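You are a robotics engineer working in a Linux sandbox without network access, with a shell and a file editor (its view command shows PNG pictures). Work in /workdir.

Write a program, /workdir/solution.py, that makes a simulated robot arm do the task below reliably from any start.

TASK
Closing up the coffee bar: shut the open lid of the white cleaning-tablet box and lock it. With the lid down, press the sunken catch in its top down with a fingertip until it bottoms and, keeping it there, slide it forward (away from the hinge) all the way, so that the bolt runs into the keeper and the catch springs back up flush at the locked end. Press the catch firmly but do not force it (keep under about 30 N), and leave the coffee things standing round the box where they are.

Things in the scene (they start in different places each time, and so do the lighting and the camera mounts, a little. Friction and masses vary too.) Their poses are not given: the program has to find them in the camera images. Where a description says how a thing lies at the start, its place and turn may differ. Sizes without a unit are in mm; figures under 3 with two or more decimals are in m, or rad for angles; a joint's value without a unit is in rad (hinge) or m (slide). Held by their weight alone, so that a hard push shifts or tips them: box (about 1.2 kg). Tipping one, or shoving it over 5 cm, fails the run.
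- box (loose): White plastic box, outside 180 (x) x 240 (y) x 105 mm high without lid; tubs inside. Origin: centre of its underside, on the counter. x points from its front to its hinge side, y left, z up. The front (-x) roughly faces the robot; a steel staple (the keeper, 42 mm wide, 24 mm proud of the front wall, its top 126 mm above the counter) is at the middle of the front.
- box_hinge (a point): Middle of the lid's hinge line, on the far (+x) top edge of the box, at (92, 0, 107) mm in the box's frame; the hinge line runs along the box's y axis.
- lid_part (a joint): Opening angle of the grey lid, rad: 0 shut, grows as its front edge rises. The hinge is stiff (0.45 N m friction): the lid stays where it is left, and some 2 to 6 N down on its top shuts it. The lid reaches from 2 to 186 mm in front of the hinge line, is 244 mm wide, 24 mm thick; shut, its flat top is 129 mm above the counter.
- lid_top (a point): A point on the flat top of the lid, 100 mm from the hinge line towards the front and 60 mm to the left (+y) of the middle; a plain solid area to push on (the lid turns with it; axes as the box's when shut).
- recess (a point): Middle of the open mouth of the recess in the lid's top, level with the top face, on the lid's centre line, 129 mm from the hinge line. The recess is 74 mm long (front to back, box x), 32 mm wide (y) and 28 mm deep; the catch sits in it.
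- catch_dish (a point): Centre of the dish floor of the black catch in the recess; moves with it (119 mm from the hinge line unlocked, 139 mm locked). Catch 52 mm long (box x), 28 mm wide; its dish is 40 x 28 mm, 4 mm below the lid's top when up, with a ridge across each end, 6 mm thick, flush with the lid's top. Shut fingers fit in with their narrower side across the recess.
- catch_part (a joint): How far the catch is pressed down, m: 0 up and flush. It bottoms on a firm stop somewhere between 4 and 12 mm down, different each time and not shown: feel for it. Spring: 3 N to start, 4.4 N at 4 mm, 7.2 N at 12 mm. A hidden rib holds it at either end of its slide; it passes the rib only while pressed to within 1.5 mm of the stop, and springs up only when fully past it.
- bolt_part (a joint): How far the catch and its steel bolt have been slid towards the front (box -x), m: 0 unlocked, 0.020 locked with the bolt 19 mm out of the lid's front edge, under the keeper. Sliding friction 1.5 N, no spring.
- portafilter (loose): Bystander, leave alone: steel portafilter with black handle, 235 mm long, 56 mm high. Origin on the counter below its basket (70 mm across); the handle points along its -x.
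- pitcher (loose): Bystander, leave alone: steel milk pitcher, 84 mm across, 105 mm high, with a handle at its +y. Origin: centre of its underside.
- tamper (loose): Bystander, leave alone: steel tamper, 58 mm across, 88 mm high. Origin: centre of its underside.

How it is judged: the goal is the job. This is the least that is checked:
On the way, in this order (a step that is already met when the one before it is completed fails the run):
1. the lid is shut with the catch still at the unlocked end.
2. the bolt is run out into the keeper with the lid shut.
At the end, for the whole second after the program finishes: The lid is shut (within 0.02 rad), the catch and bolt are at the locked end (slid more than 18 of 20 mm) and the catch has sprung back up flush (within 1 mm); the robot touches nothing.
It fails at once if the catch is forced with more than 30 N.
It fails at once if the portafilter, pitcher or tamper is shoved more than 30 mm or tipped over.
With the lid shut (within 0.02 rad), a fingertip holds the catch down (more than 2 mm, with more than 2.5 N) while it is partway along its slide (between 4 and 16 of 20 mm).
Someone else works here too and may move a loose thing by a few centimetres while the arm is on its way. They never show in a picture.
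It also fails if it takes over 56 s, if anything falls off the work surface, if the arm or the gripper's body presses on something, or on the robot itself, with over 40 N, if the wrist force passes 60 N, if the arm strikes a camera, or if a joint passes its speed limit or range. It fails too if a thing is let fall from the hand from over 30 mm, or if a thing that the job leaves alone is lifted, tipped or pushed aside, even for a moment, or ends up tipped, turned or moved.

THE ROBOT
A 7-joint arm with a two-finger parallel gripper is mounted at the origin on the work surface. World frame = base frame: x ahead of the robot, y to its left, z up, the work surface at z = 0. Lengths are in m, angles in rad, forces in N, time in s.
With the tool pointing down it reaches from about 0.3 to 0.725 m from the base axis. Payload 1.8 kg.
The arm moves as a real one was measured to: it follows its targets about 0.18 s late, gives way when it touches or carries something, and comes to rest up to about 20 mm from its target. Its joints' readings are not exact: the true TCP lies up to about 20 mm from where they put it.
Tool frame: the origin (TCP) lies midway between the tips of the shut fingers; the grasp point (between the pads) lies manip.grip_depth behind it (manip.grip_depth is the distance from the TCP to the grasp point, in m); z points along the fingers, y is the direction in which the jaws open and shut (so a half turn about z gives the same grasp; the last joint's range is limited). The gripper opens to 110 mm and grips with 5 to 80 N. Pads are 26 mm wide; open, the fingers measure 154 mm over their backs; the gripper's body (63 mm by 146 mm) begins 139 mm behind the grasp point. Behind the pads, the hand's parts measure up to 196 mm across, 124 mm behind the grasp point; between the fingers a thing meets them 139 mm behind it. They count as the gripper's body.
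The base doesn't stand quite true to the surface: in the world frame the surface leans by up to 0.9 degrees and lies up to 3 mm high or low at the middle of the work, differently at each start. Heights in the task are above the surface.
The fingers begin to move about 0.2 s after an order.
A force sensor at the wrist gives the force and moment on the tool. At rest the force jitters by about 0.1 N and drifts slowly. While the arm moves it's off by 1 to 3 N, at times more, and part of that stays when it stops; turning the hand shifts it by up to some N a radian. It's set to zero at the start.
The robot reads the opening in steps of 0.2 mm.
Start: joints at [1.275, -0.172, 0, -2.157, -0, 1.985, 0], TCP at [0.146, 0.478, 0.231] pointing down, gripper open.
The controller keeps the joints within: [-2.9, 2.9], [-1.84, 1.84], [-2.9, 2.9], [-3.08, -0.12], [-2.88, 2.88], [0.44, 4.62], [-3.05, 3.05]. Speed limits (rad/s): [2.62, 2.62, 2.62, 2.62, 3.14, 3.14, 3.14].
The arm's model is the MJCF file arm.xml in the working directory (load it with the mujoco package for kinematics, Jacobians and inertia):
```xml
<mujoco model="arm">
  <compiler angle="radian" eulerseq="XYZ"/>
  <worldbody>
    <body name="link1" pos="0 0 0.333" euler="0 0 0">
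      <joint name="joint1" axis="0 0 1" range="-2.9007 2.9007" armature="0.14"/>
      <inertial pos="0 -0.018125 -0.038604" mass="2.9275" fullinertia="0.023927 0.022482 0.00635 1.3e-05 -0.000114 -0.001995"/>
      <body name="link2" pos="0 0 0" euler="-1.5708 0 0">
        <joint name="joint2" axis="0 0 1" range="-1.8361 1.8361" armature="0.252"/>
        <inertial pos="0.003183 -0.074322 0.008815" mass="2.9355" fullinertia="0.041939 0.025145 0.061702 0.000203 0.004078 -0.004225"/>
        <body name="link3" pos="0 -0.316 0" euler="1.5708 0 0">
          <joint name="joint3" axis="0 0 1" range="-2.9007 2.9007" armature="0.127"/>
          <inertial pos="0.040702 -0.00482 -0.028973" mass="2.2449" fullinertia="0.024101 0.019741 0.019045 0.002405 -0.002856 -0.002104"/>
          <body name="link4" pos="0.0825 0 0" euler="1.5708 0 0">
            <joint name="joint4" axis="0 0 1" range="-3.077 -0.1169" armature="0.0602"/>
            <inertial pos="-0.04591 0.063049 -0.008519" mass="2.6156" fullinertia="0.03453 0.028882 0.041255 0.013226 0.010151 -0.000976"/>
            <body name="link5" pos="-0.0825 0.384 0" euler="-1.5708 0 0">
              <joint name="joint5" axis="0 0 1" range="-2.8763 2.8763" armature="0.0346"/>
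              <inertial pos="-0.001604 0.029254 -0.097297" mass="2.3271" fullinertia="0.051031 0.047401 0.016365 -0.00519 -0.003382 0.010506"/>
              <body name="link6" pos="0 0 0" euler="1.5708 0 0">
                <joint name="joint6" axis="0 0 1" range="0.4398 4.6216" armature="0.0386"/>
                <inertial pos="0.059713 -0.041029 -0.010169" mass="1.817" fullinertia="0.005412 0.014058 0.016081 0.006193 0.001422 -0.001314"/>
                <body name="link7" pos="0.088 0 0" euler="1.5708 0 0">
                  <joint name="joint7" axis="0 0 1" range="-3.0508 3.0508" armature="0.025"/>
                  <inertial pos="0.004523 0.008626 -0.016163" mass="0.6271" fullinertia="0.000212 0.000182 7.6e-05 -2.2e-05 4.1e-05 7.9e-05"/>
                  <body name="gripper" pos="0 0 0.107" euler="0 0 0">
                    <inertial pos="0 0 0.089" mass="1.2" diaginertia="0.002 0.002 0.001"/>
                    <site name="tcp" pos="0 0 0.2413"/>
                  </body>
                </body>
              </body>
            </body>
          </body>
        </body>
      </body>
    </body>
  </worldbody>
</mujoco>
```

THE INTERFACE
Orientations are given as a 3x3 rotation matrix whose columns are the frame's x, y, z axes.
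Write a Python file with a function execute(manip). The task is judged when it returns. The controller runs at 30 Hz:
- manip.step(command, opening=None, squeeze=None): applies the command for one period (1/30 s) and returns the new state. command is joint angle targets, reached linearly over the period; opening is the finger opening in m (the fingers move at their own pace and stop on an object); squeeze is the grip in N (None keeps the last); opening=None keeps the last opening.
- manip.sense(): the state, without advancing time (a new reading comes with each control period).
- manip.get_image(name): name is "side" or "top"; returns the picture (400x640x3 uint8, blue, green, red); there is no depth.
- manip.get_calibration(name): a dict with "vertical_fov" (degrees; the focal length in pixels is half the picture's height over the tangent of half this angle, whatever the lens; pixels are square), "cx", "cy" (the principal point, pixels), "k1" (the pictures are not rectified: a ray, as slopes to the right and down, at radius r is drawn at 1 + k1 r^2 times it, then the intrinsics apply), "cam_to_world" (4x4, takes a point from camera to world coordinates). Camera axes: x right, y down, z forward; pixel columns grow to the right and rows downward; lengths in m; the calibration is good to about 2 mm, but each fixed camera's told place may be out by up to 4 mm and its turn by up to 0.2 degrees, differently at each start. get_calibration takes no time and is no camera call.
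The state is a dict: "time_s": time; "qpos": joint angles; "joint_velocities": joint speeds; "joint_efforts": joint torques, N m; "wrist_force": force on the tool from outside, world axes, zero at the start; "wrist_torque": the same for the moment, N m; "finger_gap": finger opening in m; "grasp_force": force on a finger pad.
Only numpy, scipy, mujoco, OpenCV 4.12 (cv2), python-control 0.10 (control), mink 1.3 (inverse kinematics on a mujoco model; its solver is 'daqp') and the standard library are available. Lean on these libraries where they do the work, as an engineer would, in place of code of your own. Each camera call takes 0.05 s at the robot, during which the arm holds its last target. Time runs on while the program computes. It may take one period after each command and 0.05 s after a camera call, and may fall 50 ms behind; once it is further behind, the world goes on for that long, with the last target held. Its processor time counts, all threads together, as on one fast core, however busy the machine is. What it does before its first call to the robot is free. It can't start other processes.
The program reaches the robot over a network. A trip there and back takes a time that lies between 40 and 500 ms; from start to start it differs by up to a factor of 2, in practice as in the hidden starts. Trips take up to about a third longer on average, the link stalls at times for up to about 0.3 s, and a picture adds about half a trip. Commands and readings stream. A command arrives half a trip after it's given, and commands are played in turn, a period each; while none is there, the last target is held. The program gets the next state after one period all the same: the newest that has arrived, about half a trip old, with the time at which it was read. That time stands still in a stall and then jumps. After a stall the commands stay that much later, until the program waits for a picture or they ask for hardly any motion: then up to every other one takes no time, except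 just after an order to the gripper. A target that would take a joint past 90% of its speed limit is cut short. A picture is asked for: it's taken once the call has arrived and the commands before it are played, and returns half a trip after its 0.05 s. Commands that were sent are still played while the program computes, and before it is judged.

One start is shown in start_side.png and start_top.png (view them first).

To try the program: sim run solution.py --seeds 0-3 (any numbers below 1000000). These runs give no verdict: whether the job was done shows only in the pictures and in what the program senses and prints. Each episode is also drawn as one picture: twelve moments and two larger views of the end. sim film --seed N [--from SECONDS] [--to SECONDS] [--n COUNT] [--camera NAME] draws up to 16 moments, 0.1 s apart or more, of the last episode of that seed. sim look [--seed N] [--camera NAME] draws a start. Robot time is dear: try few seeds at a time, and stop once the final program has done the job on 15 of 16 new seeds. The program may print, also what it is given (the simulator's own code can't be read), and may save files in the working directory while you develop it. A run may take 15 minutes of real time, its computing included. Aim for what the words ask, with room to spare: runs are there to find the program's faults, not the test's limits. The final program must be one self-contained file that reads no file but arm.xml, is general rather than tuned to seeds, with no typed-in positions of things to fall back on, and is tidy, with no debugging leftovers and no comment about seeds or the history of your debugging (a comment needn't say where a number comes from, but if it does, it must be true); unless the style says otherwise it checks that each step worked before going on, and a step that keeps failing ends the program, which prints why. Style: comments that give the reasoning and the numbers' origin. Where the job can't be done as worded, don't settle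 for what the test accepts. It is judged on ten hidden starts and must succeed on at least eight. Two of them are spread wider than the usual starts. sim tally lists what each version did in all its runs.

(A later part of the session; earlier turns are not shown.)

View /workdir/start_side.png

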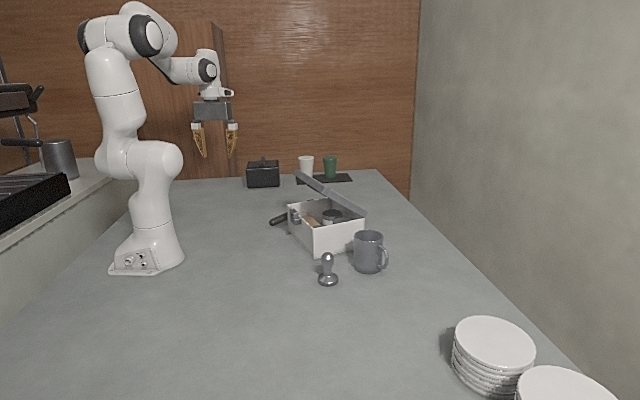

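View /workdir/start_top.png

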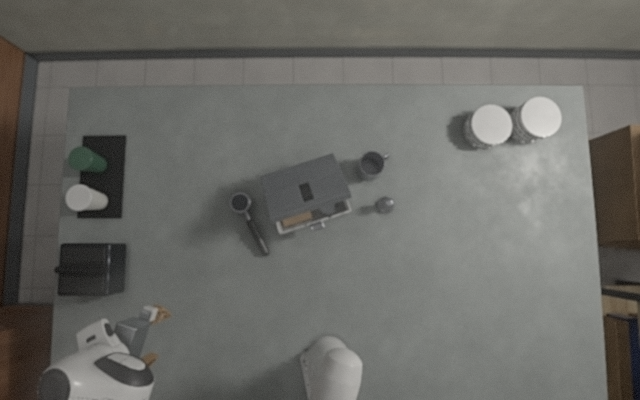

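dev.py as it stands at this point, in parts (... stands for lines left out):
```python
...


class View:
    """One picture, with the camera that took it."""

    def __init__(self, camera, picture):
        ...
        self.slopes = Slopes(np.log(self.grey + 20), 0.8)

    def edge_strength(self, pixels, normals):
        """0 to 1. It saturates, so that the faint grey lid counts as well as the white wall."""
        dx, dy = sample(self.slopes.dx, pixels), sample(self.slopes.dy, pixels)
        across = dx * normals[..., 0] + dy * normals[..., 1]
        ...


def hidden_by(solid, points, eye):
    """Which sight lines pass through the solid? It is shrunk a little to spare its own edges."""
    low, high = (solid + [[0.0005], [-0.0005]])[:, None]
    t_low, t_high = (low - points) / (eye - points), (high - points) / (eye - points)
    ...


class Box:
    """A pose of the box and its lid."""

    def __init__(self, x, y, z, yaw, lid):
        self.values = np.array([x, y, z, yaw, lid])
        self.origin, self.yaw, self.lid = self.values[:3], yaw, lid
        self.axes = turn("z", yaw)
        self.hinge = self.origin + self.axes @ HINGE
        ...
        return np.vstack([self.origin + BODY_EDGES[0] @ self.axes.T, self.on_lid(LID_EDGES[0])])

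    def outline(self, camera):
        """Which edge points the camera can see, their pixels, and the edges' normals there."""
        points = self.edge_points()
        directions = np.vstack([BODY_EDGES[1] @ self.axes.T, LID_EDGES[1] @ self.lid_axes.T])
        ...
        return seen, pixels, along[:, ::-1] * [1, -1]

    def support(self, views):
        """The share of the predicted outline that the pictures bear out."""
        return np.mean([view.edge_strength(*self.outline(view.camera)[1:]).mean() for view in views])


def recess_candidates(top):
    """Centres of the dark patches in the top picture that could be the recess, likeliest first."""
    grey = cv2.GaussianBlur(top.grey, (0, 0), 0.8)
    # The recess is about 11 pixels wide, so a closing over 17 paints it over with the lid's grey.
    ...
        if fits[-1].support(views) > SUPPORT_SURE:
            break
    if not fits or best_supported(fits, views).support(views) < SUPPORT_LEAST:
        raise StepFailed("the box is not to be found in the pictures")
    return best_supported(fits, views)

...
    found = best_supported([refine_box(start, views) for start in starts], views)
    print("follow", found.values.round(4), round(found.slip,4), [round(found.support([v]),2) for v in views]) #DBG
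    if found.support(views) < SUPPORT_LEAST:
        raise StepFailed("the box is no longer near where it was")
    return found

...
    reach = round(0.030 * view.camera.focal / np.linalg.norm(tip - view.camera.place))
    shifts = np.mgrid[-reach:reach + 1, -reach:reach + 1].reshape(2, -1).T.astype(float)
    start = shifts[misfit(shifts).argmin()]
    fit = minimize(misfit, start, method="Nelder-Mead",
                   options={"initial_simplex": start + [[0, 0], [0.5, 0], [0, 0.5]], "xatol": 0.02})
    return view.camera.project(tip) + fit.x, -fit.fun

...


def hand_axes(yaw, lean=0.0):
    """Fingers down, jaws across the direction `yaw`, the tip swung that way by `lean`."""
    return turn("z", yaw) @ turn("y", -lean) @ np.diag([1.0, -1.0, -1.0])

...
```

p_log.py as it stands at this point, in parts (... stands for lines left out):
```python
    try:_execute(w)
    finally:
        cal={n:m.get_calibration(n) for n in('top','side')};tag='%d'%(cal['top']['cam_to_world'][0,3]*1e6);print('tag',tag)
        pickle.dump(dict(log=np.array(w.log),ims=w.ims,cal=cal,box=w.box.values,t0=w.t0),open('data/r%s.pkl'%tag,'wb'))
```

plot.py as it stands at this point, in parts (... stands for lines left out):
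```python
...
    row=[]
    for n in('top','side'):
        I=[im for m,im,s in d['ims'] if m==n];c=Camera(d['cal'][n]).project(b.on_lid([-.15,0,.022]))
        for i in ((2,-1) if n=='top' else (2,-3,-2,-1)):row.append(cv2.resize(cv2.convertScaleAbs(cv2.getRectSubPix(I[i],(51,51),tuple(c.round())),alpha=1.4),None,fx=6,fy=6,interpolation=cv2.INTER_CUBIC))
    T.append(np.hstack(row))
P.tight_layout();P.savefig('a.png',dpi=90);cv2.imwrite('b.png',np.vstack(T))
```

```bash
cd /workdir; cat > solution.py <<'E'
"""Shut the lid of the cleaning-tablet box and lock its catch.

1. Find the box and its lid angle by fitting its outline to both pictures.
2. Push the lid down along its arc with the shut fingers until it meets the rim.
3. Show the fingers to the cameras to learn the errors of the joint readings:
   they misplace the tip by up to 20 mm, and the dish leaves it 7 mm each way.
4. By feel, press the catch to its stop, slide it to its end and let it rise.

Units are m, rad, N and s. Vectors in box axes are (towards the hinge, left, up).
"""
import cv2
import mink
import mujoco
import numpy as np
from scipy.interpolate import BPoly
from scipy.ndimage import map_coordinates, median_filter
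from scipy.optimize import least_squares, minimize
from scipy.spatial.transform import Rotation, Slerp

# The box, from the task's description. Solids are (low corner, high corner).
# The lid's frame lies on the hinge line and, when shut, has the box's axes.
BODY = np.array([[-0.090, -0.120, 0.0], [0.090, 0.120, 0.105]])
HINGE = np.array([0.092, 0.0, 0.107])
LID = np.array([[-0.186, -0.122, -0.002], [-0.002, 0.122, 0.022]])
LID_FACE = LID[1, 2]
RECESS = np.array([-0.129, 0.0, LID_FACE])
RECESS_HALF = np.array([0.037, 0.016, 0.0])
DISH = np.array([-0.119, 0.0, LID_FACE - 0.004])
STROKE = 0.020
SPRING_PRELOAD, SPRING_RATE = 3.0, 350.0    # 3 N to start, 7.2 N at 12 mm

# The shut fingers form a wedge as wide as the pads. The profile gives
# (distance behind the tip, half thickness), measured in a close-up picture.
FINGER_HALF_WIDTH = 0.013
FINGER_PROFILE = [(0.0, 0.002), (0.014, 0.0095), (0.028, 0.0165),
                  (0.049, 0.025), (0.072, 0.033), (0.116, 0.039)]

# A right fit of the box scores 0.6 to 0.8 in clear view, down to about 0.45 under the arm.
SUPPORT_SURE, SUPPORT_LEAST = 0.55, 0.33
# Fingers in view score 0.8 or more; the best match for hidden ones is about 0.4.
TIP_QUALITY_LEAST = 0.6

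TOUCH_FORCE = 1.8    # above the sensor's error in slow motion, below the spring's preload
LID_FORCE = 9.0      # the hinge gives at 6 N at most, so this much means lid on rim
STOP_FORCE = 11.0    # well over the spring's 7.2 N at most, far below the 30 N allowed
HOLD_MARGIN = 4.0    # kept on the stop while sliding; more adds friction, which drags the box
FORCE_LIMIT = 22.0   # no step needs this much
# m/s per N, in box axes. In contact the arm was measured to give about 4 mm/N sideways and
# 1 mm/N upwards, so errors decay at about 2/s, which its lag of about 0.3 s allows.
FORCE_GAIN = np.array([0.006, 0.004, 0.0025])

PERIOD = 1 / 30
ATTEMPTS = 3
LAST_START = 41.0    # a try at the catch and the last look need up to 15 of the 56 s
UP = np.array([0.0, 0.0, 1.0])


class StepFailed(Exception):
    """A step did not work; the message says why."""


def turn(axis, angle):
    return Rotation.from_euler(axis, angle).as_matrix()


def bearing(point):
    return np.arctan2(point[1], point[0])


def unit(v):
    return v / np.maximum(np.linalg.norm(v, axis=-1, keepdims=True), 1e-12)


# ---------------------------------------------------------------- pictures

class Camera:
    def __init__(self, name, calibration):
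        self.name = name
        pose = np.array(calibration["cam_to_world"])
        self.axes, self.place = pose[:3, :3], pose[:3, 3]
        self.focal = 200 / np.tan(np.radians(calibration["vertical_fov"]) / 2)    # 400 rows
        self.centre = np.array([calibration["cx"], calibration["cy"]])
        self.k1 = calibration["k1"]

    def project(self, points):
        local = (points - self.place) @ self.axes
        slope = local[..., :2] / local[..., 2:]
        stretch = 1 + self.k1 * (slope ** 2).sum(-1, keepdims=True)
        return slope * stretch * self.focal + self.centre

    def point_at_height(self, pixel, height):
        drawn = ((pixel - self.centre) / self.focal).reshape(1, 1, 2)
        slope = cv2.undistortPoints(drawn, np.eye(3), np.array([self.k1, 0, 0, 0]))
        ray = self.axes @ np.append(slope, 1)
        return self.place + ray * (height - self.place[2]) / ray[2]


class Gradient:
    """The gradient of a one-channel image, read at fractional (column, row) positions."""

    def __init__(self, image, blur):
        smooth = cv2.GaussianBlur(image, (0, 0), blur)
        self.parts = [cv2.Sobel(smooth, cv2.CV_32F, dx, 1 - dx, scale=1 / 8) for dx in (1, 0)]

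    def at(self, pixels):
        where = [pixels[..., 1], pixels[..., 0]]
        return np.stack([map_coordinates(part, where, order=1) for part in self.parts], axis=-1)

    def across(self, pixels, normals):
        return (self.at(pixels) * normals).sum(-1)


class View:
    """One picture, with the camera that took it."""

    def __init__(self, camera, picture):
        self.camera = camera
        self.picture = picture.astype(np.float32)
        self.grey = cv2.cvtColor(self.picture, cv2.COLOR_BGR2GRAY)
        # On a log scale an edge is about as strong in dim light as in bright.
        self.gradient = Gradient(np.log(self.grey + 20), 0.8)

    def edge_strength(self, pixels, normals):
        """0 to 1. It saturates, so that the faint grey lid counts as well as the white wall."""
        slope = self.gradient.at(pixels)
        return (slope * normals).sum(-1) ** 2 / ((slope ** 2).sum(-1) + 0.02 ** 2)


def look(manip):
    """The top view and the side view."""
    return [View(Camera(name, manip.get_calibration(name)), manip.get_image(name))
            for name in ("top", "side")]


# ---------------------------------------------------------------- finding the box

def edge_samples(low, high, spacing):
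    """Points along the edges of a cuboid or flat rectangle, and the edges' directions."""
    points, directions = [], []
    for axis in range(3):
        count = round((high[axis] - low[axis]) / spacing)
        a, b = (axis + 1) % 3, (axis + 2) % 3
        for u in {low[a], high[a]}:
            for v in {low[b], high[b]}:
                for t in np.linspace(low[axis], high[axis], 2 * count + 1)[1::2]:
                    points.append(np.roll([t, u, v], axis))
                    directions.append(np.eye(3)[axis])
    return np.array([points, directions])


BODY_EDGES = edge_samples(*BODY, 0.016)
LID_EDGES = np.hstack([edge_samples(*LID, 0.016),
                       edge_samples(RECESS - RECESS_HALF, RECESS + RECESS_HALF, 0.008)])


def hidden_by(solid, points, eye):
    """Which sight lines pass through the solid? It is shrunk a little to spare its own edges."""
    low, high = solid[0] + 0.0005, solid[1] - 0.0005
    t_low, t_high = (low - points) / (eye - points), (high - points) / (eye - points)
    enter, leave = np.minimum(t_low, t_high).max(1), np.maximum(t_low, t_high).min(1)
    return leave > np.maximum(enter, 0)


class Box:
    """A pose of the box and its lid.

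    Both cameras measure x, and their calibrations disagree by some mm. The side camera sets x,
    as it also sees the fingers over the catch; the top one sees the box `discord` further out.
    """

    def __init__(self, x, y, z, yaw, lid, discord=0.0):
        self.values = np.array([x, y, z, yaw, lid, discord])
        self.origin, self.yaw, self.lid, self.discord = self.values[:3], yaw, lid, discord
        self.axes = turn("z", yaw)
        self.hinge = self.origin + self.axes @ HINGE
        self.lid_axes = self.axes @ turn("y", lid)

    def with_lid(self, lid):
        return Box(*self.origin, self.yaw, lid, self.discord)

    def on_lid(self, points):
        return self.hinge + np.asarray(points) @ self.lid_axes.T

    def forward(self, shift):
        """How much of a shift is towards the front, the way the catch locks."""
        return -shift @ self.axes[:, 0]

    def distance_to(self, other):
        """How far the top face moves between two poses, at the dish or at the hinge."""
        ends = [self.with_lid(0).on_lid(DISH) - other.with_lid(0).on_lid(DISH),
                self.hinge - other.hinge]
        return np.linalg.norm(ends, axis=1).max()

    def edge_points(self, camera):
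        points = np.vstack([self.origin + BODY_EDGES[0] @ self.axes.T, self.on_lid(LID_EDGES[0])])
        return points + [self.discord, 0, 0] if camera.name == "top" else points

    def outline(self, camera):
        """Which edge points the camera can see, their pixels, and the edges' normals there."""
        points = self.edge_points(camera)
        directions = np.vstack([BODY_EDGES[1] @ self.axes.T, LID_EDGES[1] @ self.lid_axes.T])
        seen = np.ones(len(points), bool)
        for solid, origin, axes in (BODY, self.origin, self.axes), (LID, self.hinge, self.lid_axes):
            seen &= ~hidden_by(solid, (points - origin) @ axes, (camera.place - origin) @ axes)
        pixels = camera.project(points[seen])
        along = unit(camera.project(points[seen] + 0.001 * directions[seen]) - pixels)
        return seen, pixels, along[:, ::-1] * [1, -1]

    def support(self, views):
        """The share of the predicted outline that the pictures bear out."""
        return np.mean([view.edge_strength(*self.outline(view.camera)[1:]).mean()
                        for view in views])


def best_supported(boxes, views):
    return max(boxes, key=lambda box: box.support(views))


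def match_edges(box, view, band):
    """For each outline point, the strongest edge within `band` pixels; nearer ones are favoured."""
    seen, pixels, normals = box.outline(view.camera)
    offsets = np.arange(-band, band + 0.01, 0.2)
    across = normals[:, None]
    scan = pixels[:, None] + offsets[:, None] * across
    # Two readings a little apart keep the peak from snapping to whole pixels.
    slope = sum(view.gradient.across(scan + side * across, across) for side in (-0.3, 0.3))
    best = (np.abs(slope) * np.exp(-0.5 * (offsets / band) ** 2)).argmax(1)
    edges = pixels + offsets[best, None] * normals
    weights = view.edge_strength(edges, normals) * (best > 0) * (best < len(offsets) - 1)
    return view.camera, seen, edges, normals, weights


def refine_box(box, views):
    """Pull the predicted outline onto the edges in the pictures, in a narrowing band."""

    def residuals(values, matches):
        trial = Box(*values)
        misses = [[trial.origin[2] / 0.003, trial.discord / 0.010]]    # both are near zero
        for camera, seen, edges, normals, weights in matches:
            pixels = camera.project(trial.edge_points(camera)[seen])
            misses.append(weights * ((pixels - edges) * normals).sum(1))
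        return np.concatenate(misses)

    for band in 5, 4, 3, 2, 2:
        matches = [match_edges(box, view, band) for view in views]
        box = Box(*least_squares(residuals, box.values, args=(matches,), loss="cauchy",
                                 f_scale=0.5, x_scale="jac", max_nfev=8).x)
    return box


def recess_candidates(top):
    """Centres of the dark patches in the top picture that could be the recess, likeliest first."""
    grey = cv2.GaussianBlur(top.grey, (0, 0), 0.8)
    # The recess is about 11 pixels wide, so a closing over 17 paints it over with the lid's grey.
    shade = grey / (cv2.morphologyEx(grey, cv2.MORPH_CLOSE, np.ones((17, 17))) + 1)
    found = []
    for limit in 0.65, 0.82:    # the laxer limit is for a catch that reflects a lamp
        count, labels, stats, centres = cv2.connectedComponentsWithStats(np.uint8(shade < limit))
        for i in range(1, count):
            if 30 < stats[i, cv2.CC_STAT_AREA] < 400:
                x, y, _ = top.camera.point_at_height(centres[i], HINGE[2])
                known = any(np.linalg.norm(centres[i] - patch[2:]) < 2 for patch in found)
                if x > 0.15 and np.hypot(x, y) < 0.85 and not known:    # about the arm's reach
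                    found.append((limit, shade[labels == i].mean(), *centres[i]))
    return [np.array(patch[2:]) for patch in sorted(found)]


def find_box(views, expected=None):
    """Put the recess on each dark patch in turn, and try all turns and lid angles there."""
    top = views[0]
    fits = [refine_box(expected, views)] if expected else []
    for pixel in recess_candidates(top)[:20]:
        guesses = []
        for lid in np.arange(0, 1.45, 0.1):
            recess = Box(0, 0, 0, 0, lid).on_lid(RECESS)
            place = top.camera.point_at_height(pixel, recess[2])
            guesses += [Box(*(place - turn("z", yaw) @ recess), yaw, lid)
                        for yaw in bearing(place) + np.arange(-1.2, 1.21, 0.08)]
        guesses.sort(key=lambda box: -box.support(views))
        fits += [refine_box(box, views) for box in guesses[:4]]
        fits = [best_supported(fits, views)]
        if fits[0].support(views) > SUPPORT_SURE:
            break
    if not fits or fits[0].support(views) < SUPPORT_LEAST:
        raise StepFailed("the box is not to be found in the pictures")
    return fits[0]


def follow_box(box, views):
    """Find the box again within 7 cm and 0.3 rad of where it was; the arm may hide the recess."""
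    shifts = np.mgrid[-14:15, -14:15, 0:1].reshape(3, -1).T * 0.005
    guesses = []
    for yaw in box.yaw + np.arange(-0.3, 0.31, 0.06):
        turned, score = Box(*box.origin, yaw, box.lid, box.discord), 0
        for view in views:
            seen, _, normals = turned.outline(view.camera)
            points = turned.edge_points(view.camera)[seen][::2] + shifts[:, None]
            score = score + view.edge_strength(view.camera.project(points), normals[::2]).mean(1)
        guesses.append(Box(*(box.origin + shifts[score.argmax()]), yaw, box.lid, box.discord))
    starts = box, best_supported(guesses, views)
    found = best_supported([refine_box(start, views) for start in starts], views)
    if found.support(views) < SUPPORT_LEAST:
        raise StepFailed("the box is no longer near where it was")
    return found


# ---------------------------------------------------------------- finding the fingertip

def finger_outline(camera, tip, axes):
    """Pixels along the silhouette of the shut fingers, with outward normals and weights."""
    corners = np.array([[side * FINGER_HALF_WIDTH, jaw * half, -back]
                        for back, half in FINGER_PROFILE for side in (-1, 1) for jaw in (-1, 1)])
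    drawn = camera.project(tip + corners @ axes.T)
    hull = cv2.convexHull(drawn.astype(np.float32), returnPoints=False).ravel()
    pixels, normals, weights = [], [], []
    for i, j in zip(hull, np.roll(hull, -1)):
        edge = drawn[j] - drawn[i]
        count = int(np.linalg.norm(edge)) + 1
        for t in (np.arange(count) + 0.5) / count:
            back = -(corners[i, 2] + t * (corners[j, 2] - corners[i, 2]))
            pixels.append(drawn[i] + t * edge)
            normals.append(unit(edge)[::-1] * [1, -1])
            # The outline near the tip counts most: only it says where the fingers end.
            weights.append(np.exp(-back / 0.025) * np.linalg.norm(edge) / count)
    return np.array(pixels), np.array(normals), np.array(weights) / sum(weights)


def find_tip(view, tip, axes):
    """The fingertip's pixel, sought within 30 mm of `tip`, and the quality of the match."""
    blue, green, red = cv2.split(view.picture)
    # High on the yellow-orange fingers, lower on brown wood, nil on anything grey.
    yellowness = Gradient(np.maximum(np.minimum(red, green) - blue, 0), 0.9)
    pixels, normals, weights = finger_outline(view.camera, tip, axes)

    def misfit(shift):
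        # The colour tells the fingers from other things; the brightness has the sharper edges.
        # Both saturate, so that one highlight cannot outweigh the rest of the outline.
        shifted = pixels + shift[..., None, :]
        colour = yellowness.across(shifted, normals)
        bright = np.abs(view.gradient.across(shifted, normals))
        return (colour / (np.abs(colour) + 2) - 0.7 * bright / (bright + 0.08)) @ weights

    reach = round(0.030 * view.camera.focal / np.linalg.norm(tip - view.camera.place))
    shifts = np.mgrid[-reach:reach + 1, -reach:reach + 1].reshape(2, -1).T.astype(float)
    start = shifts[misfit(shifts).argmin()]
    fit = minimize(misfit, start, method="Nelder-Mead",
                   options={"initial_simplex": start + [[0, 0], [0.5, 0], [0, 0.5]], "xatol": 0.02})
    return view.camera.project(tip) + fit.x, -fit.fun


# ---------------------------------------------------------------- the arm

def hand_axes(yaw, lean=0.0):
    """Fingers down, jaws across the direction `yaw`, the tip swung that way by `lean`."""
    return turn("z", yaw) @ turn("y", -lean) @ np.diag([1.0, -1.0, -1.0])


def ease(seconds):
    """Progress from 0 to 1 with least jerk, one value for each control period."""
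    t = np.linspace(0, 1, round(seconds / PERIOD) + 1)[1:]
    return np.minimum(t ** 3 * (10 - 15 * t + 6 * t ** 2), 1)


class Arm:
    """Moves the fingertip in the world as the cameras see it."""

    def __init__(self, manip):
        self.manip = manip
        model = mujoco.MjModel.from_xml_path("arm.xml")
        model.jnt_range[:] += [0.1, -0.1]
        # The elbow stays short of straight (-0.47 rad); for a far target the hand leans instead.
        model.jnt_range[3, 1] = -0.8
        self.solver, self.scratch = mink.Configuration(model), mink.Configuration(model)
        self.limits = [mink.ConfigurationLimit(model)]
        self.reach = mink.FrameTask("tcp", "site", position_cost=1.0, orientation_cost=0.1)
        self.elbow_up = mink.PostureTask(model, cost=[0, 0, 0.02, 0, 0, 0, 0])
        self.elbow_up.set_target(np.zeros(7))
        self.errors = np.zeros(10)    # 7 joint offsets, then the base's place as the cameras see it
        self.sightings = []
        self.force_zero = np.zeros(3)
        self.stale = 0                # periods since the last new reading
        self.state = manip.sense()
        self.command = np.array(self.state["qpos"])
        self.target, self.axes = self.pose(self.command, self.errors)

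    def pose(self, joints, errors):
        self.scratch.update(joints + errors[:7])
        site = self.scratch.data.site("tcp")
        return site.xpos + errors[7:], site.xmat.reshape(3, 3).copy()

    @property
    def tip(self):
        return self.pose(self.state["qpos"], self.errors)[0]

    @property
    def force(self):
        return self.state["wrist_force"] - self.force_zero

    @property
    def time(self):
        return self.state["time_s"]

    def step(self):
        """Command the target pose, fingers shut, for one period."""
        self.reach.set_target(mink.SE3.from_rotation_and_translation(
            mink.SO3.from_matrix(self.axes), self.target - self.errors[7:]))
        self.solver.update(self.command + self.errors[:7])
        for _ in range(3):
            velocity = mink.solve_ik(self.solver, [self.reach, self.elbow_up], 1.0, "daqp",
                                     damping=1e-4, limits=self.limits)
            self.solver.integrate_inplace(velocity, 1.0)
        change = self.solver.q - self.errors[:7] - self.command
        # 1.8 rad/s is about 70% of the lowest speed limit.
        self.command = self.command + change / max(1, np.abs(change).max() / (1.8 * PERIOD))
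        state = self.manip.step(self.command, opening=0.0, squeeze=40.0)
        self.stale = self.stale + 1 if state["time_s"] == self.time else 0
        self.state = state

    def wait(self, seconds):
        for _ in range(round(seconds / PERIOD)):
            self.step()

    def move(self, points, axes, seconds):
        """Follow the Bezier curve with these control points, and let the arm come to rest."""
        curve = BPoly(np.array([self.target, *points])[:, None], [0, 1])
        turning = Slerp([0, 1], Rotation.from_matrix([self.axes, axes]))
        for progress in ease(seconds):
            self.target, self.axes = curve(progress), turning(progress).as_matrix()
            self.step()
        self.wait(0.33)

    def hop(self, goal, axes, seconds):
        """Move in an arch that clears even an upright lid (0.295 high)."""
        self.move([[*self.target[:2], 0.43], [*goal[:2], 0.43], goal], axes, seconds)

    def creep(self, velocity):
        """One period of slow motion. While the link stalls the arm is blind, so it holds still."""
        if self.stale < 2:
            self.target = self.target + velocity * PERIOD
        self.step()
        if np.linalg.norm(self.force) > FORCE_LIMIT:
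            raise StepFailed("the fingers met too much force")

    def settle(self, goal):
        """Work off the gap that friction leaves between target and tip. Height matters least."""
        good = 0
        for _ in range(round(2.5 / PERIOD)):
            miss = goal - self.tip
            good = good + 1 if np.linalg.norm(miss * [1, 1, 0.4]) < 0.002 else 0
            if good == 5:
                return
            self.creep(np.clip(2.0 * miss, -0.025, 0.025))
        if np.linalg.norm(goal - self.tip) > 0.006:
            raise StepFailed("the fingertip does not reach its goal")

    def tare(self):
        """Zero the force sensor, at rest and touching nothing."""
        readings = []
        for _ in range(6):
            self.step()
            readings.append(self.state["wrist_force"])
        self.force_zero = np.mean(readings, axis=0)

    def sight(self, view):
        """Refit the errors with the tip as seen in a fresh picture. False if it is not seen."""
        joints = np.array(self.manip.sense()["qpos"])
        pixel, quality = find_tip(view, *self.pose(joints, self.errors))
        if quality < TIP_QUALITY_LEAST:
            return False
        # Uncertainty in pixels. From above the fingers are foreshortened, so their end is vague.
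        spread = (0.3, 2.0) if view.camera.name == "top" else (0.25, 0.4)
        self.sightings.append((joints, view.camera, pixel, spread))
        self.errors = least_squares(self.sighting_misses, self.errors,
                                    loss="soft_l1", f_scale=2, x_scale=0.01).x
        self.target, self.axes = self.pose(self.command, self.errors)
        return True

    def sighting_misses(self, errors):
        # A few sightings cannot fix ten numbers, so each is also drawn to zero by its likely size.
        misses = [(camera.project(self.pose(joints, errors)[0]) - pixel) / spread
                  for joints, camera, pixel, spread in self.sightings]
        return np.concatenate([errors[:7] / 0.015, errors[7:] / 0.004, *misses])


# ---------------------------------------------------------------- shutting the lid

def stand_aside_and_find(arm, expected):
    """Swing to the left, where the arm hides the box from neither camera, and find the box."""
    direction = bearing(expected.origin) + 0.75
    arm.hop(turn("z", direction) @ [0.45, 0, 0.32], hand_axes(direction), 1.9)
    return find_box(look(arm.manip), expected)


def push_point(box, radius, clearance=0.0):
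    """Where the tip is when its near corner is over the plain strip left of the recess."""
    return box.on_lid([-radius, 0.060, LID_FACE + clearance]) + FINGER_HALF_WIDTH * box.axes[:, 0]


def approach_lid(arm, box):
    """Hover over the lid and look again, since someone may have moved the box meanwhile."""
    arm.hop(push_point(box, 0.145, 0.06), hand_axes(box.yaw), 2.8)
    for _ in range(ATTEMPTS):
        views = look(arm.manip)
        aimed_at, box = box, follow_box(box, views)
        if box.distance_to(aimed_at) < 0.010:
            arm.sight(views[1])    # welcome but not needed: the lid is a large target
            return box
        hover = push_point(box, 0.145, 0.06)
        arm.move([hover + 0.04 * UP, hover], hand_axes(box.yaw), 1.0)
    raise StepFailed("the box keeps moving")


def push_lid(arm, box):
    """Push the lid down its arc. True if it was felt to meet the rim."""
    arm.tare()
    start = arm.target
    for progress in ease(1.1):
        arm.target = start + progress * (push_point(box, 0.145) - start)
        arm.step()
    # Far from the hinge the push is light. Drifting 10 mm down the lid turns
    # the friction downwards, so that it does not help to drag the box.
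    for progress in ease(1.2 + 2.5 * abs(box.lid)):
        arm.target = push_point(box.with_lid(box.lid * (1 - progress)), 0.145 - 0.010 * progress)
        arm.step()
        if np.linalg.norm(arm.force) > LID_FORCE:
            break
    shut_height, firm = box.hinge[2] + LID_FACE, 0
    for _ in range(round(3.0 / PERIOD)):
        firm = firm + 1 if arm.force[2] > LID_FORCE else 0
        if firm == 3 or arm.tip[2] < shut_height - 0.020:
            break
        arm.creep(UP * np.clip(FORCE_GAIN[2] * (arm.force[2] - LID_FORCE - 3), -0.02, 0.02))
    return firm == 3


def shut_lid(arm, box):
    for _ in range(ATTEMPTS):
        box = approach_lid(arm, box)
        felt = push_lid(arm, box)
        box = stand_aside_and_find(arm, box.with_lid(0))
        if felt and box.lid < 0.04:    # the pictures give the angle to about 0.02
            return box.with_lid(0)
        print(f"The lid is not surely shut: seen at {box.lid:.2f} rad, rim felt: {felt}.")
    raise StepFailed("the lid does not shut")


# ---------------------------------------------------------------- locking the catch

def calibrate(arm, box):
    """Show the fingers to both cameras, above the shut box.

    Upright, the hand hides them from the top camera, so it leans. The sideways error changes
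    with the lean, so two leans are needed to tell what it will be upright; the others are spares.
    """
    direction, seen = bearing(box.origin), 0
    place = turn("z", direction) @ [0.62, 0, 0.22]    # far enough out for the wrist to have room
    for lean, seconds in (0.95, 1.8), (0.55, 1.0), (0.70, 0.7), (0.85, 0.7):
        arm.move([place], hand_axes(direction, lean), seconds)
        top, side = look(arm.manip)
        arm.sight(side)
        seen += arm.sight(top)
        if seen == 2:
            return
    raise StepFailed("the top camera does not see the fingers")


class Catch:
    """Works the catch with the fingertip, the wedge's thin side across the recess."""

    def __init__(self, arm, box):
        self.arm, self.box = arm, box
        self.slid = 0.0         # how far the catch is believed to be along its slide
        self.aim_left = 0.0     # sideways correction after a miss
        self.up_height = 0.0    # the tip's height on the unpressed catch
        self.hold_force = STOP_FORCE

    def dish(self):
        return self.box.on_lid(DISH + [-self.slid, self.aim_left, 0])

    def yielding(self, down, forward=0.0):
        """The velocity, in box axes, that brings the tip to push so hard, and not sideways."""
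        excess = self.arm.force @ self.box.axes - [forward, 0, down]
        fastest = np.array([0.025, 0.015, 0.015])
        return np.clip(FORCE_GAIN * excess, -fastest, fastest)

    def approach(self):
        """Hover just over the dish, where the side camera sees both tip and box."""
        arm = self.arm
        for _ in range(ATTEMPTS):
            hover = self.dish() + 0.035 * UP
            seconds = min(0.6 + 12 * np.linalg.norm(hover - arm.target), 1.7)
            arm.move([[*hover[:2], arm.target[2]], hover], hand_axes(self.box.yaw), seconds)
            arm.tare()
            arm.settle(self.dish() + 0.022 * UP)
            views = look(arm.manip)
            found = follow_box(self.box, views)
            # Under the arm the fit is less exact than in clear view; only a real move overrules.
            if found.distance_to(self.box) > 0.005:
                self.box = found.with_lid(0)
            elif arm.sight(views[1]):
                arm.settle(self.dish() + 0.014 * UP)
                arm.tare()
                return
        raise StepFailed("the fingertip cannot be lined up with the catch")

    def press(self):
        """Press to the stop. Yielding sideways lets the wedge centre itself in the recess."""
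        arm, axes, trace, firm = self.arm, self.box.axes, [], 0
        deadline = arm.time + 7
        while firm < 5:
            if arm.time > deadline or arm.tip[2] < self.dish()[2] - 0.025:
                raise StepFailed("no stop was felt under the fingertip")
            velocity = self.yielding(STOP_FORCE + 1.5)
            if arm.force[2] < TOUCH_FORCE:
                velocity[:2] = 1.5 * ((self.dish() - arm.tip) @ axes)[:2]
            trace.append((arm.tip[2], arm.force[2]))
            arm.creep(axes @ velocity)
            firm = firm + 1 if arm.force[2] > STOP_FORCE else 0
        self.up_height = touch_height(trace[::-1])
        depth = self.up_height - arm.tip[2]
        if depth < 0.0025:    # the catch gives at least 4 mm
            # Sideways is the least well seen direction: try 12 mm to the left, then to the right.
            self.aim_left = -0.012 if self.aim_left > 0 else 0.012
            raise StepFailed("the fingertip landed on something that does not give")
        self.hold_force = SPRING_PRELOAD + SPRING_RATE * min(depth, 0.012) + HOLD_MARGIN
        print(f"The catch bottomed {1000 * depth:.1f} mm down.")

    def drag(self, speed, deadline):
        """One period of sliding towards the front with the catch held on its stop."""
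        if self.arm.time > deadline or self.box.forward(-self.arm.force) > 12:
            raise StepFailed("the catch does not slide")
        velocity = self.yielding(self.hold_force)
        velocity[0] = -speed
        self.arm.creep(self.box.axes @ velocity)

    def slide(self):
        """Slide until the tip stands still at the end of the stroke.

        Force is no safe sign of the end: the catch takes about 3 N, and the whole box slips
        at about 5 N. For the same reason a picture checks early on which of them is moving.
        """
        arm, box = self.arm, self.box
        unlocked_at = box.forward(arm.tip) - self.slid
        deadline = arm.time + 8
        while self.slid < 0.007:
            self.drag(0.016, deadline)
            self.slid = box.forward(arm.tip) - unlocked_at
        found = refine_box(box, look(arm.manip))
        dragged = box.forward(found.origin - box.origin)
        if dragged > 0.006:
            self.box, self.slid = found.with_lid(0), max(self.slid - dragged, 0)
            self.release()
            raise StepFailed("the box slid instead of the catch")
        times, places = [], []
        while self.slid < STROKE + 0.006:    # any further, and it is the box that is moving
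            self.drag(0.008, deadline)
            self.slid = box.forward(arm.tip) - unlocked_at
            times.append(arm.time)
            places.append(self.slid)
            gain = self.slid - np.interp(arm.time - 0.3, times, places, left=-np.inf)
            if self.slid > STROKE - 0.001 and gain < 0.0007:
                break
        self.slid = STROKE

    def release(self):
        """Let the catch rise, nudging it forward so it cannot slip back. How low does it stay?"""
        arm, axes, trace = self.arm, self.box.axes, []
        # Easing the pull first keeps the box from slipping as the weight comes off it.
        for _ in range(round(0.5 / PERIOD)):
            trace.append((arm.tip[2], arm.force[2]))
            arm.creep(axes @ self.yielding(self.hold_force, forward=0.5))
        deadline = arm.time + 5
        while arm.tip[2] < self.up_height + 0.005 and arm.time < deadline:
            sideways = self.yielding(0, forward=0.5)[:2] * (arm.force[2] > TOUCH_FORCE)
            arm.creep(axes @ [*sideways, 0.016])
            trace.append((arm.tip[2], arm.force[2]))
        return self.up_height - touch_height(trace)

    def lock(self):
        for _ in range(ATTEMPTS):
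            if self.arm.time > LAST_START:
                raise StepFailed("no time is left for a try at the catch")
            try:
                self.approach()
                self.press()
                self.slide()
                sunk = self.release()
                if sunk > 0.002:    # under the rib it stays at least 4 - 1.5 mm down
                    self.slid = STROKE - 0.004
                    raise StepFailed(f"the catch stayed {1000 * sunk:.1f} mm down")
                print(f"The catch rose to {-1000 * sunk:+.1f} mm of its height before the press.")
                return
            except StepFailed as failure:
                print(f"A try at the catch failed: {failure}.")
                lift_clear(self.arm)
        raise StepFailed("the catch does not lock")


def touch_height(trace):
    """Where contact ends in a trace of (height, force) that runs from pressed to free."""
    heights, forces = np.array(trace).T
    free = median_filter(forces, 5, mode="nearest") < TOUCH_FORCE
    return heights[free.argmax()] if free.any() else heights[-1]


def lift_clear(arm):
    """Take the load off and rise clear of the recess."""
    arm.move([arm.tip, arm.tip + 0.045 * UP], arm.axes, 0.8)


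def execute(manip):
    arm = Arm(manip)
    try:
        arm.step()    # the fingers shut while the box is sought
        box = shut_lid(arm, find_box(look(manip)))
        calibrate(arm, box)
        catch = Catch(arm, box)
        catch.lock()
        # The catch rises only at the ends of its slide. So it is at the locked
        # end, unless the box went along with the fingertip.
        found = stand_aside_and_find(arm, catch.box)
        moved = found.distance_to(catch.box)
        if found.lid > 0.04 or moved > STROKE / 2:
            raise StepFailed(f"the lock is in doubt: the lid is at {found.lid:.2f} rad "
                             f"and the box moved {1000 * moved:.0f} mm")
        print(f"Shut and locked; locking moved the box {1000 * moved:.0f} mm.")
    except StepFailed as failure:
        print(f"Stopped: {failure}.")
        lift_clear(arm)
E
cat > p_log.py <<'E'

_execute=execute
G={'log':[],'ims':[],'t0':None}
_st=Arm.step
def st(A):
    _st(A);G['log'].append(np.r_[A.time,A.target,A.tip,A.force])
Arm.step=st
_lk=look
def look(m):
    V=_lk(m)
    for v in V:G['ims'].append((v.camera.name,v.picture.astype(np.uint8),m.sense()))
    return V
def wrap(f):
    def g(*a):
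        b=f(*a);V=[x for x in a if isinstance(x,list)][0];print(' ',f.__name__,b.values.round(3),round(b.support(V),2))
        if f.__name__=='find_box' and G['t0'] is None:G['ia']=len(G['ims'])//2-1;G['ba']=b.values
        return b
    return g
find_box=wrap(find_box);follow_box=wrap(follow_box)
_ft=find_tip;S=[]
def find_tip(v,t,a):
    p,q=_ft(v,t,a);S.append('%s %.1f %.1f q%.2f'%(v.camera.name[0],*(p-v.camera.project(t)),q));return p,q
_pr=Catch.press
def pr(c):
    if G['t0'] is None:G['t0']=c.arm.time;G['box']=c.box.values
    _pr(c)
Catch.press=pr
def execute(m):
    import pickle
    np.set_printoptions(suppress=True)
    try:_execute(m)
    finally:
        G['cal']={n:m.get_calibration(n) for n in('top','side')};tag='%d'%(G['cal']['top']['cam_to_world'][0,3]*1e6);print('tag',tag,' | '.join(S))
        pickle.dump(G,open('data/r%s.pkl'%tag,'wb'))
E
sed -i "s/((2,-1) if n=='top' else (2,-3,-2,-1))/((d['ia'],-1) if n=='top' else (d['ia'],-3,-2,-1))/" plot.py
cat solution.py p_log.py > dev.py; sim run dev.py --seeds 3-7 | tee out.txt; python plot.py
```

View /workdir/a.png

View /workdir/b.png

```text
seed 3: ran (42.78 s, 2.46 s of it while the program computed)
  peaks (forces smoothed over 0.04 s; joint_speed as a share of its limit): {'wrist_N': 11.38, 'joint_speed': 0.58}
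  printed:
      find_box [ 0.62  -0.055 -0.     0.087  0.51   0.001] 0.67
      follow_box [ 0.62  -0.053 -0.002  0.091  0.516  0.006] 0.51
      find_box [ 0.618 -0.055 -0.002  0.098 -0.011  0.003] 0.67
      follow_box [ 0.62  -0.049 -0.005  0.092 -0.014 -0.007] 0.52
      follow_box [ 0.618 -0.056 -0.001  0.084 -0.017 -0.02 ] 0.56
      follow_box [ 0.618 -0.054 -0.     0.053 -0.034 -0.02 ] 0.55
    The catch bottomed 8.7 mm down.
    The catch rose to -0.8 mm of its height before the press.
      find_box [ 0.619 -0.055 -0.002  0.097 -0.015  0.001] 0.68
    Shut and locked; locking moved the box 3 mm.
    tag 379495 s -2.7 0.1 q0.94 | s 0.5 3.9 q0.92 | t -5.5 0.6 q0.97 | s -0.4 0.1 q0.89 | t -1.1 -0.3 q0.94 | s 0.9 1.6 q0.93
seed 4: ran (38.24 s, 1.84 s of it while the program computed)
  peaks (forces smoothed over 0.04 s; joint_speed as a share of its limit): {'wrist_N': 12.73, 'joint_speed': 0.58}
  printed:
      find_box [ 0.594  0.001  0.004 -0.292  0.761  0.   ] 0.76
      follow_box [ 0.594  0.001  0.004 -0.293  0.761  0.001] 0.69
      find_box [ 0.593 -0.001  0.004 -0.298 -0.009 -0.001] 0.7
      follow_box [ 0.593 -0.002  0.004 -0.292 -0.002  0.002] 0.53
    The catch bottomed 8.1 mm down.
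    The catch rose to +0.1 mm of its height before the press.
      find_box [ 0.593 -0.     0.004 -0.298 -0.013 -0.001] 0.71
    Shut and locked; locking moved the box 0 mm.
    tag 388195 s -3.8 1.2 q1.10 | s -0.1 -0.1 q0.96 | t 4.5 2.0 q0.98 | s 0.2 0.7 q0.87 | t -1.9 -0.2 q0.90 | s 0.4 -0.9 q0.97
seed 5: ran (37.02 s, 1.88 s of it while the program computed)
  peaks (forces smoothed over 0.04 s; joint_speed as a share of its limit): {'wrist_N': 13.03, 'joint_speed': 0.58}
  printed:
      find_box [ 0.535  0.173  0.004 -0.324  0.511 -0.001] 0.74
      follow_box [ 0.535  0.173  0.004 -0.324  0.508 -0.001] 0.69
      find_box [ 0.533  0.172  0.003 -0.316  0.007  0.   ] 0.69
      follow_box [ 0.533  0.17   0.005 -0.309 -0.009  0.   ] 0.63
    The catch bottomed 8.1 mm down.
    The catch rose to -0.0 mm of its height before the press.
      find_box [ 0.534  0.172  0.002 -0.32   0.005  0.   ] 0.69
    Shut and locked; locking moved the box 1 mm.
    tag 385273 s -3.4 1.0 q1.08 | s 1.3 0.6 q0.99 | t 2.6 1.1 q1.01 | s -0.5 -0.6 q1.07 | t -1.2 -0.2 q0.90 | s -0.2 -0.3 q1.00
seed 6: ran (38.67 s, 2.24 s of it while the program computed)
  peaks (forces smoothed over 0.04 s; joint_speed as a share of its limit): {'wrist_N': 13.66, 'joint_speed': 0.61}
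  printed:
      find_box [ 0.472 -0.122  0.003 -0.263  0.959 -0.003] 0.7
      follow_box [ 0.472 -0.121  0.002 -0.261  0.957 -0.003] 0.64
      find_box [ 0.472 -0.123  0.003 -0.257  0.003 -0.001] 0.79
      follow_box [ 0.472 -0.123  0.004 -0.255  0.001 -0.001] 0.58
    The catch bottomed 10.5 mm down.
    The catch rose to -0.0 mm of its height before the press.
      find_box [ 0.472 -0.123  0.003 -0.257  0.004 -0.001] 0.8
    Shut and locked; locking moved the box 0 mm.
    tag 426838 s -1.8 0.6 q0.98 | s -0.7 2.4 q0.91 | t -3.9 1.3 q0.90 | s -0.5 -0.4 q0.96 | t 0.5 1.5 q0.82 | s -0.3 -0.6 q0.96
seed 7: ran (37.98 s, 1.72 s of it while the program computed)
  peaks (forces smoothed over 0.04 s; joint_speed as a share of its limit): {'wrist_N': 13.45, 'joint_speed': 0.58}
  printed:
      find_box [ 0.485  0.13   0.004 -0.471  0.622  0.002] 0.77
      follow_box [ 0.486  0.131  0.004 -0.469  0.623  0.002] 0.69
      find_box [ 0.486  0.128  0.005 -0.464 -0.016  0.004] 0.71
      follow_box [ 0.486  0.129  0.004 -0.471 -0.01   0.006] 0.55
    The catch bottomed 11.9 mm down.
    The catch rose to -0.0 mm of its height before the press.
      find_box [ 0.486  0.128  0.006 -0.464 -0.02   0.004] 0.71
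    Shut and locked; locking moved the box 0 mm.
    tag 364253 s -4.0 1.4 q0.98 | s 1.6 0.8 q1.09 | t 2.3 1.1 q1.03 | s -0.2 -0.0 q1.00 | t -1.0 -0.3 q0.93 | s 0.1 -1.2 q1.00
seed 3 drawn, picture: /workdir/pics/film_26_3.png
seed 4 drawn, picture: /workdir/pics/film_26_4.png
seed 5 drawn, picture: /workdir/pics/film_26_5.png
seed 6 drawn, picture: /workdir/pics/film_26_6.png
seed 7 drawn, picture: /workdir/pics/film_26_7.png
5 run
Traceback (most recent call last):
  File "/workdir/plot.py", line 7, in <module>
    d=pickle.load(open(f'data/r{t}.pkl','rb'));L=d['log'];b=Box(*d['box']);o=b.on_lid([-.119,0,.018]);k=L[:,0]>d['t0']-.5
                                                            ~~~^^^^^^^^^^^
TypeError: Box.__init__() takes 6 positional arguments but 7 were given
```

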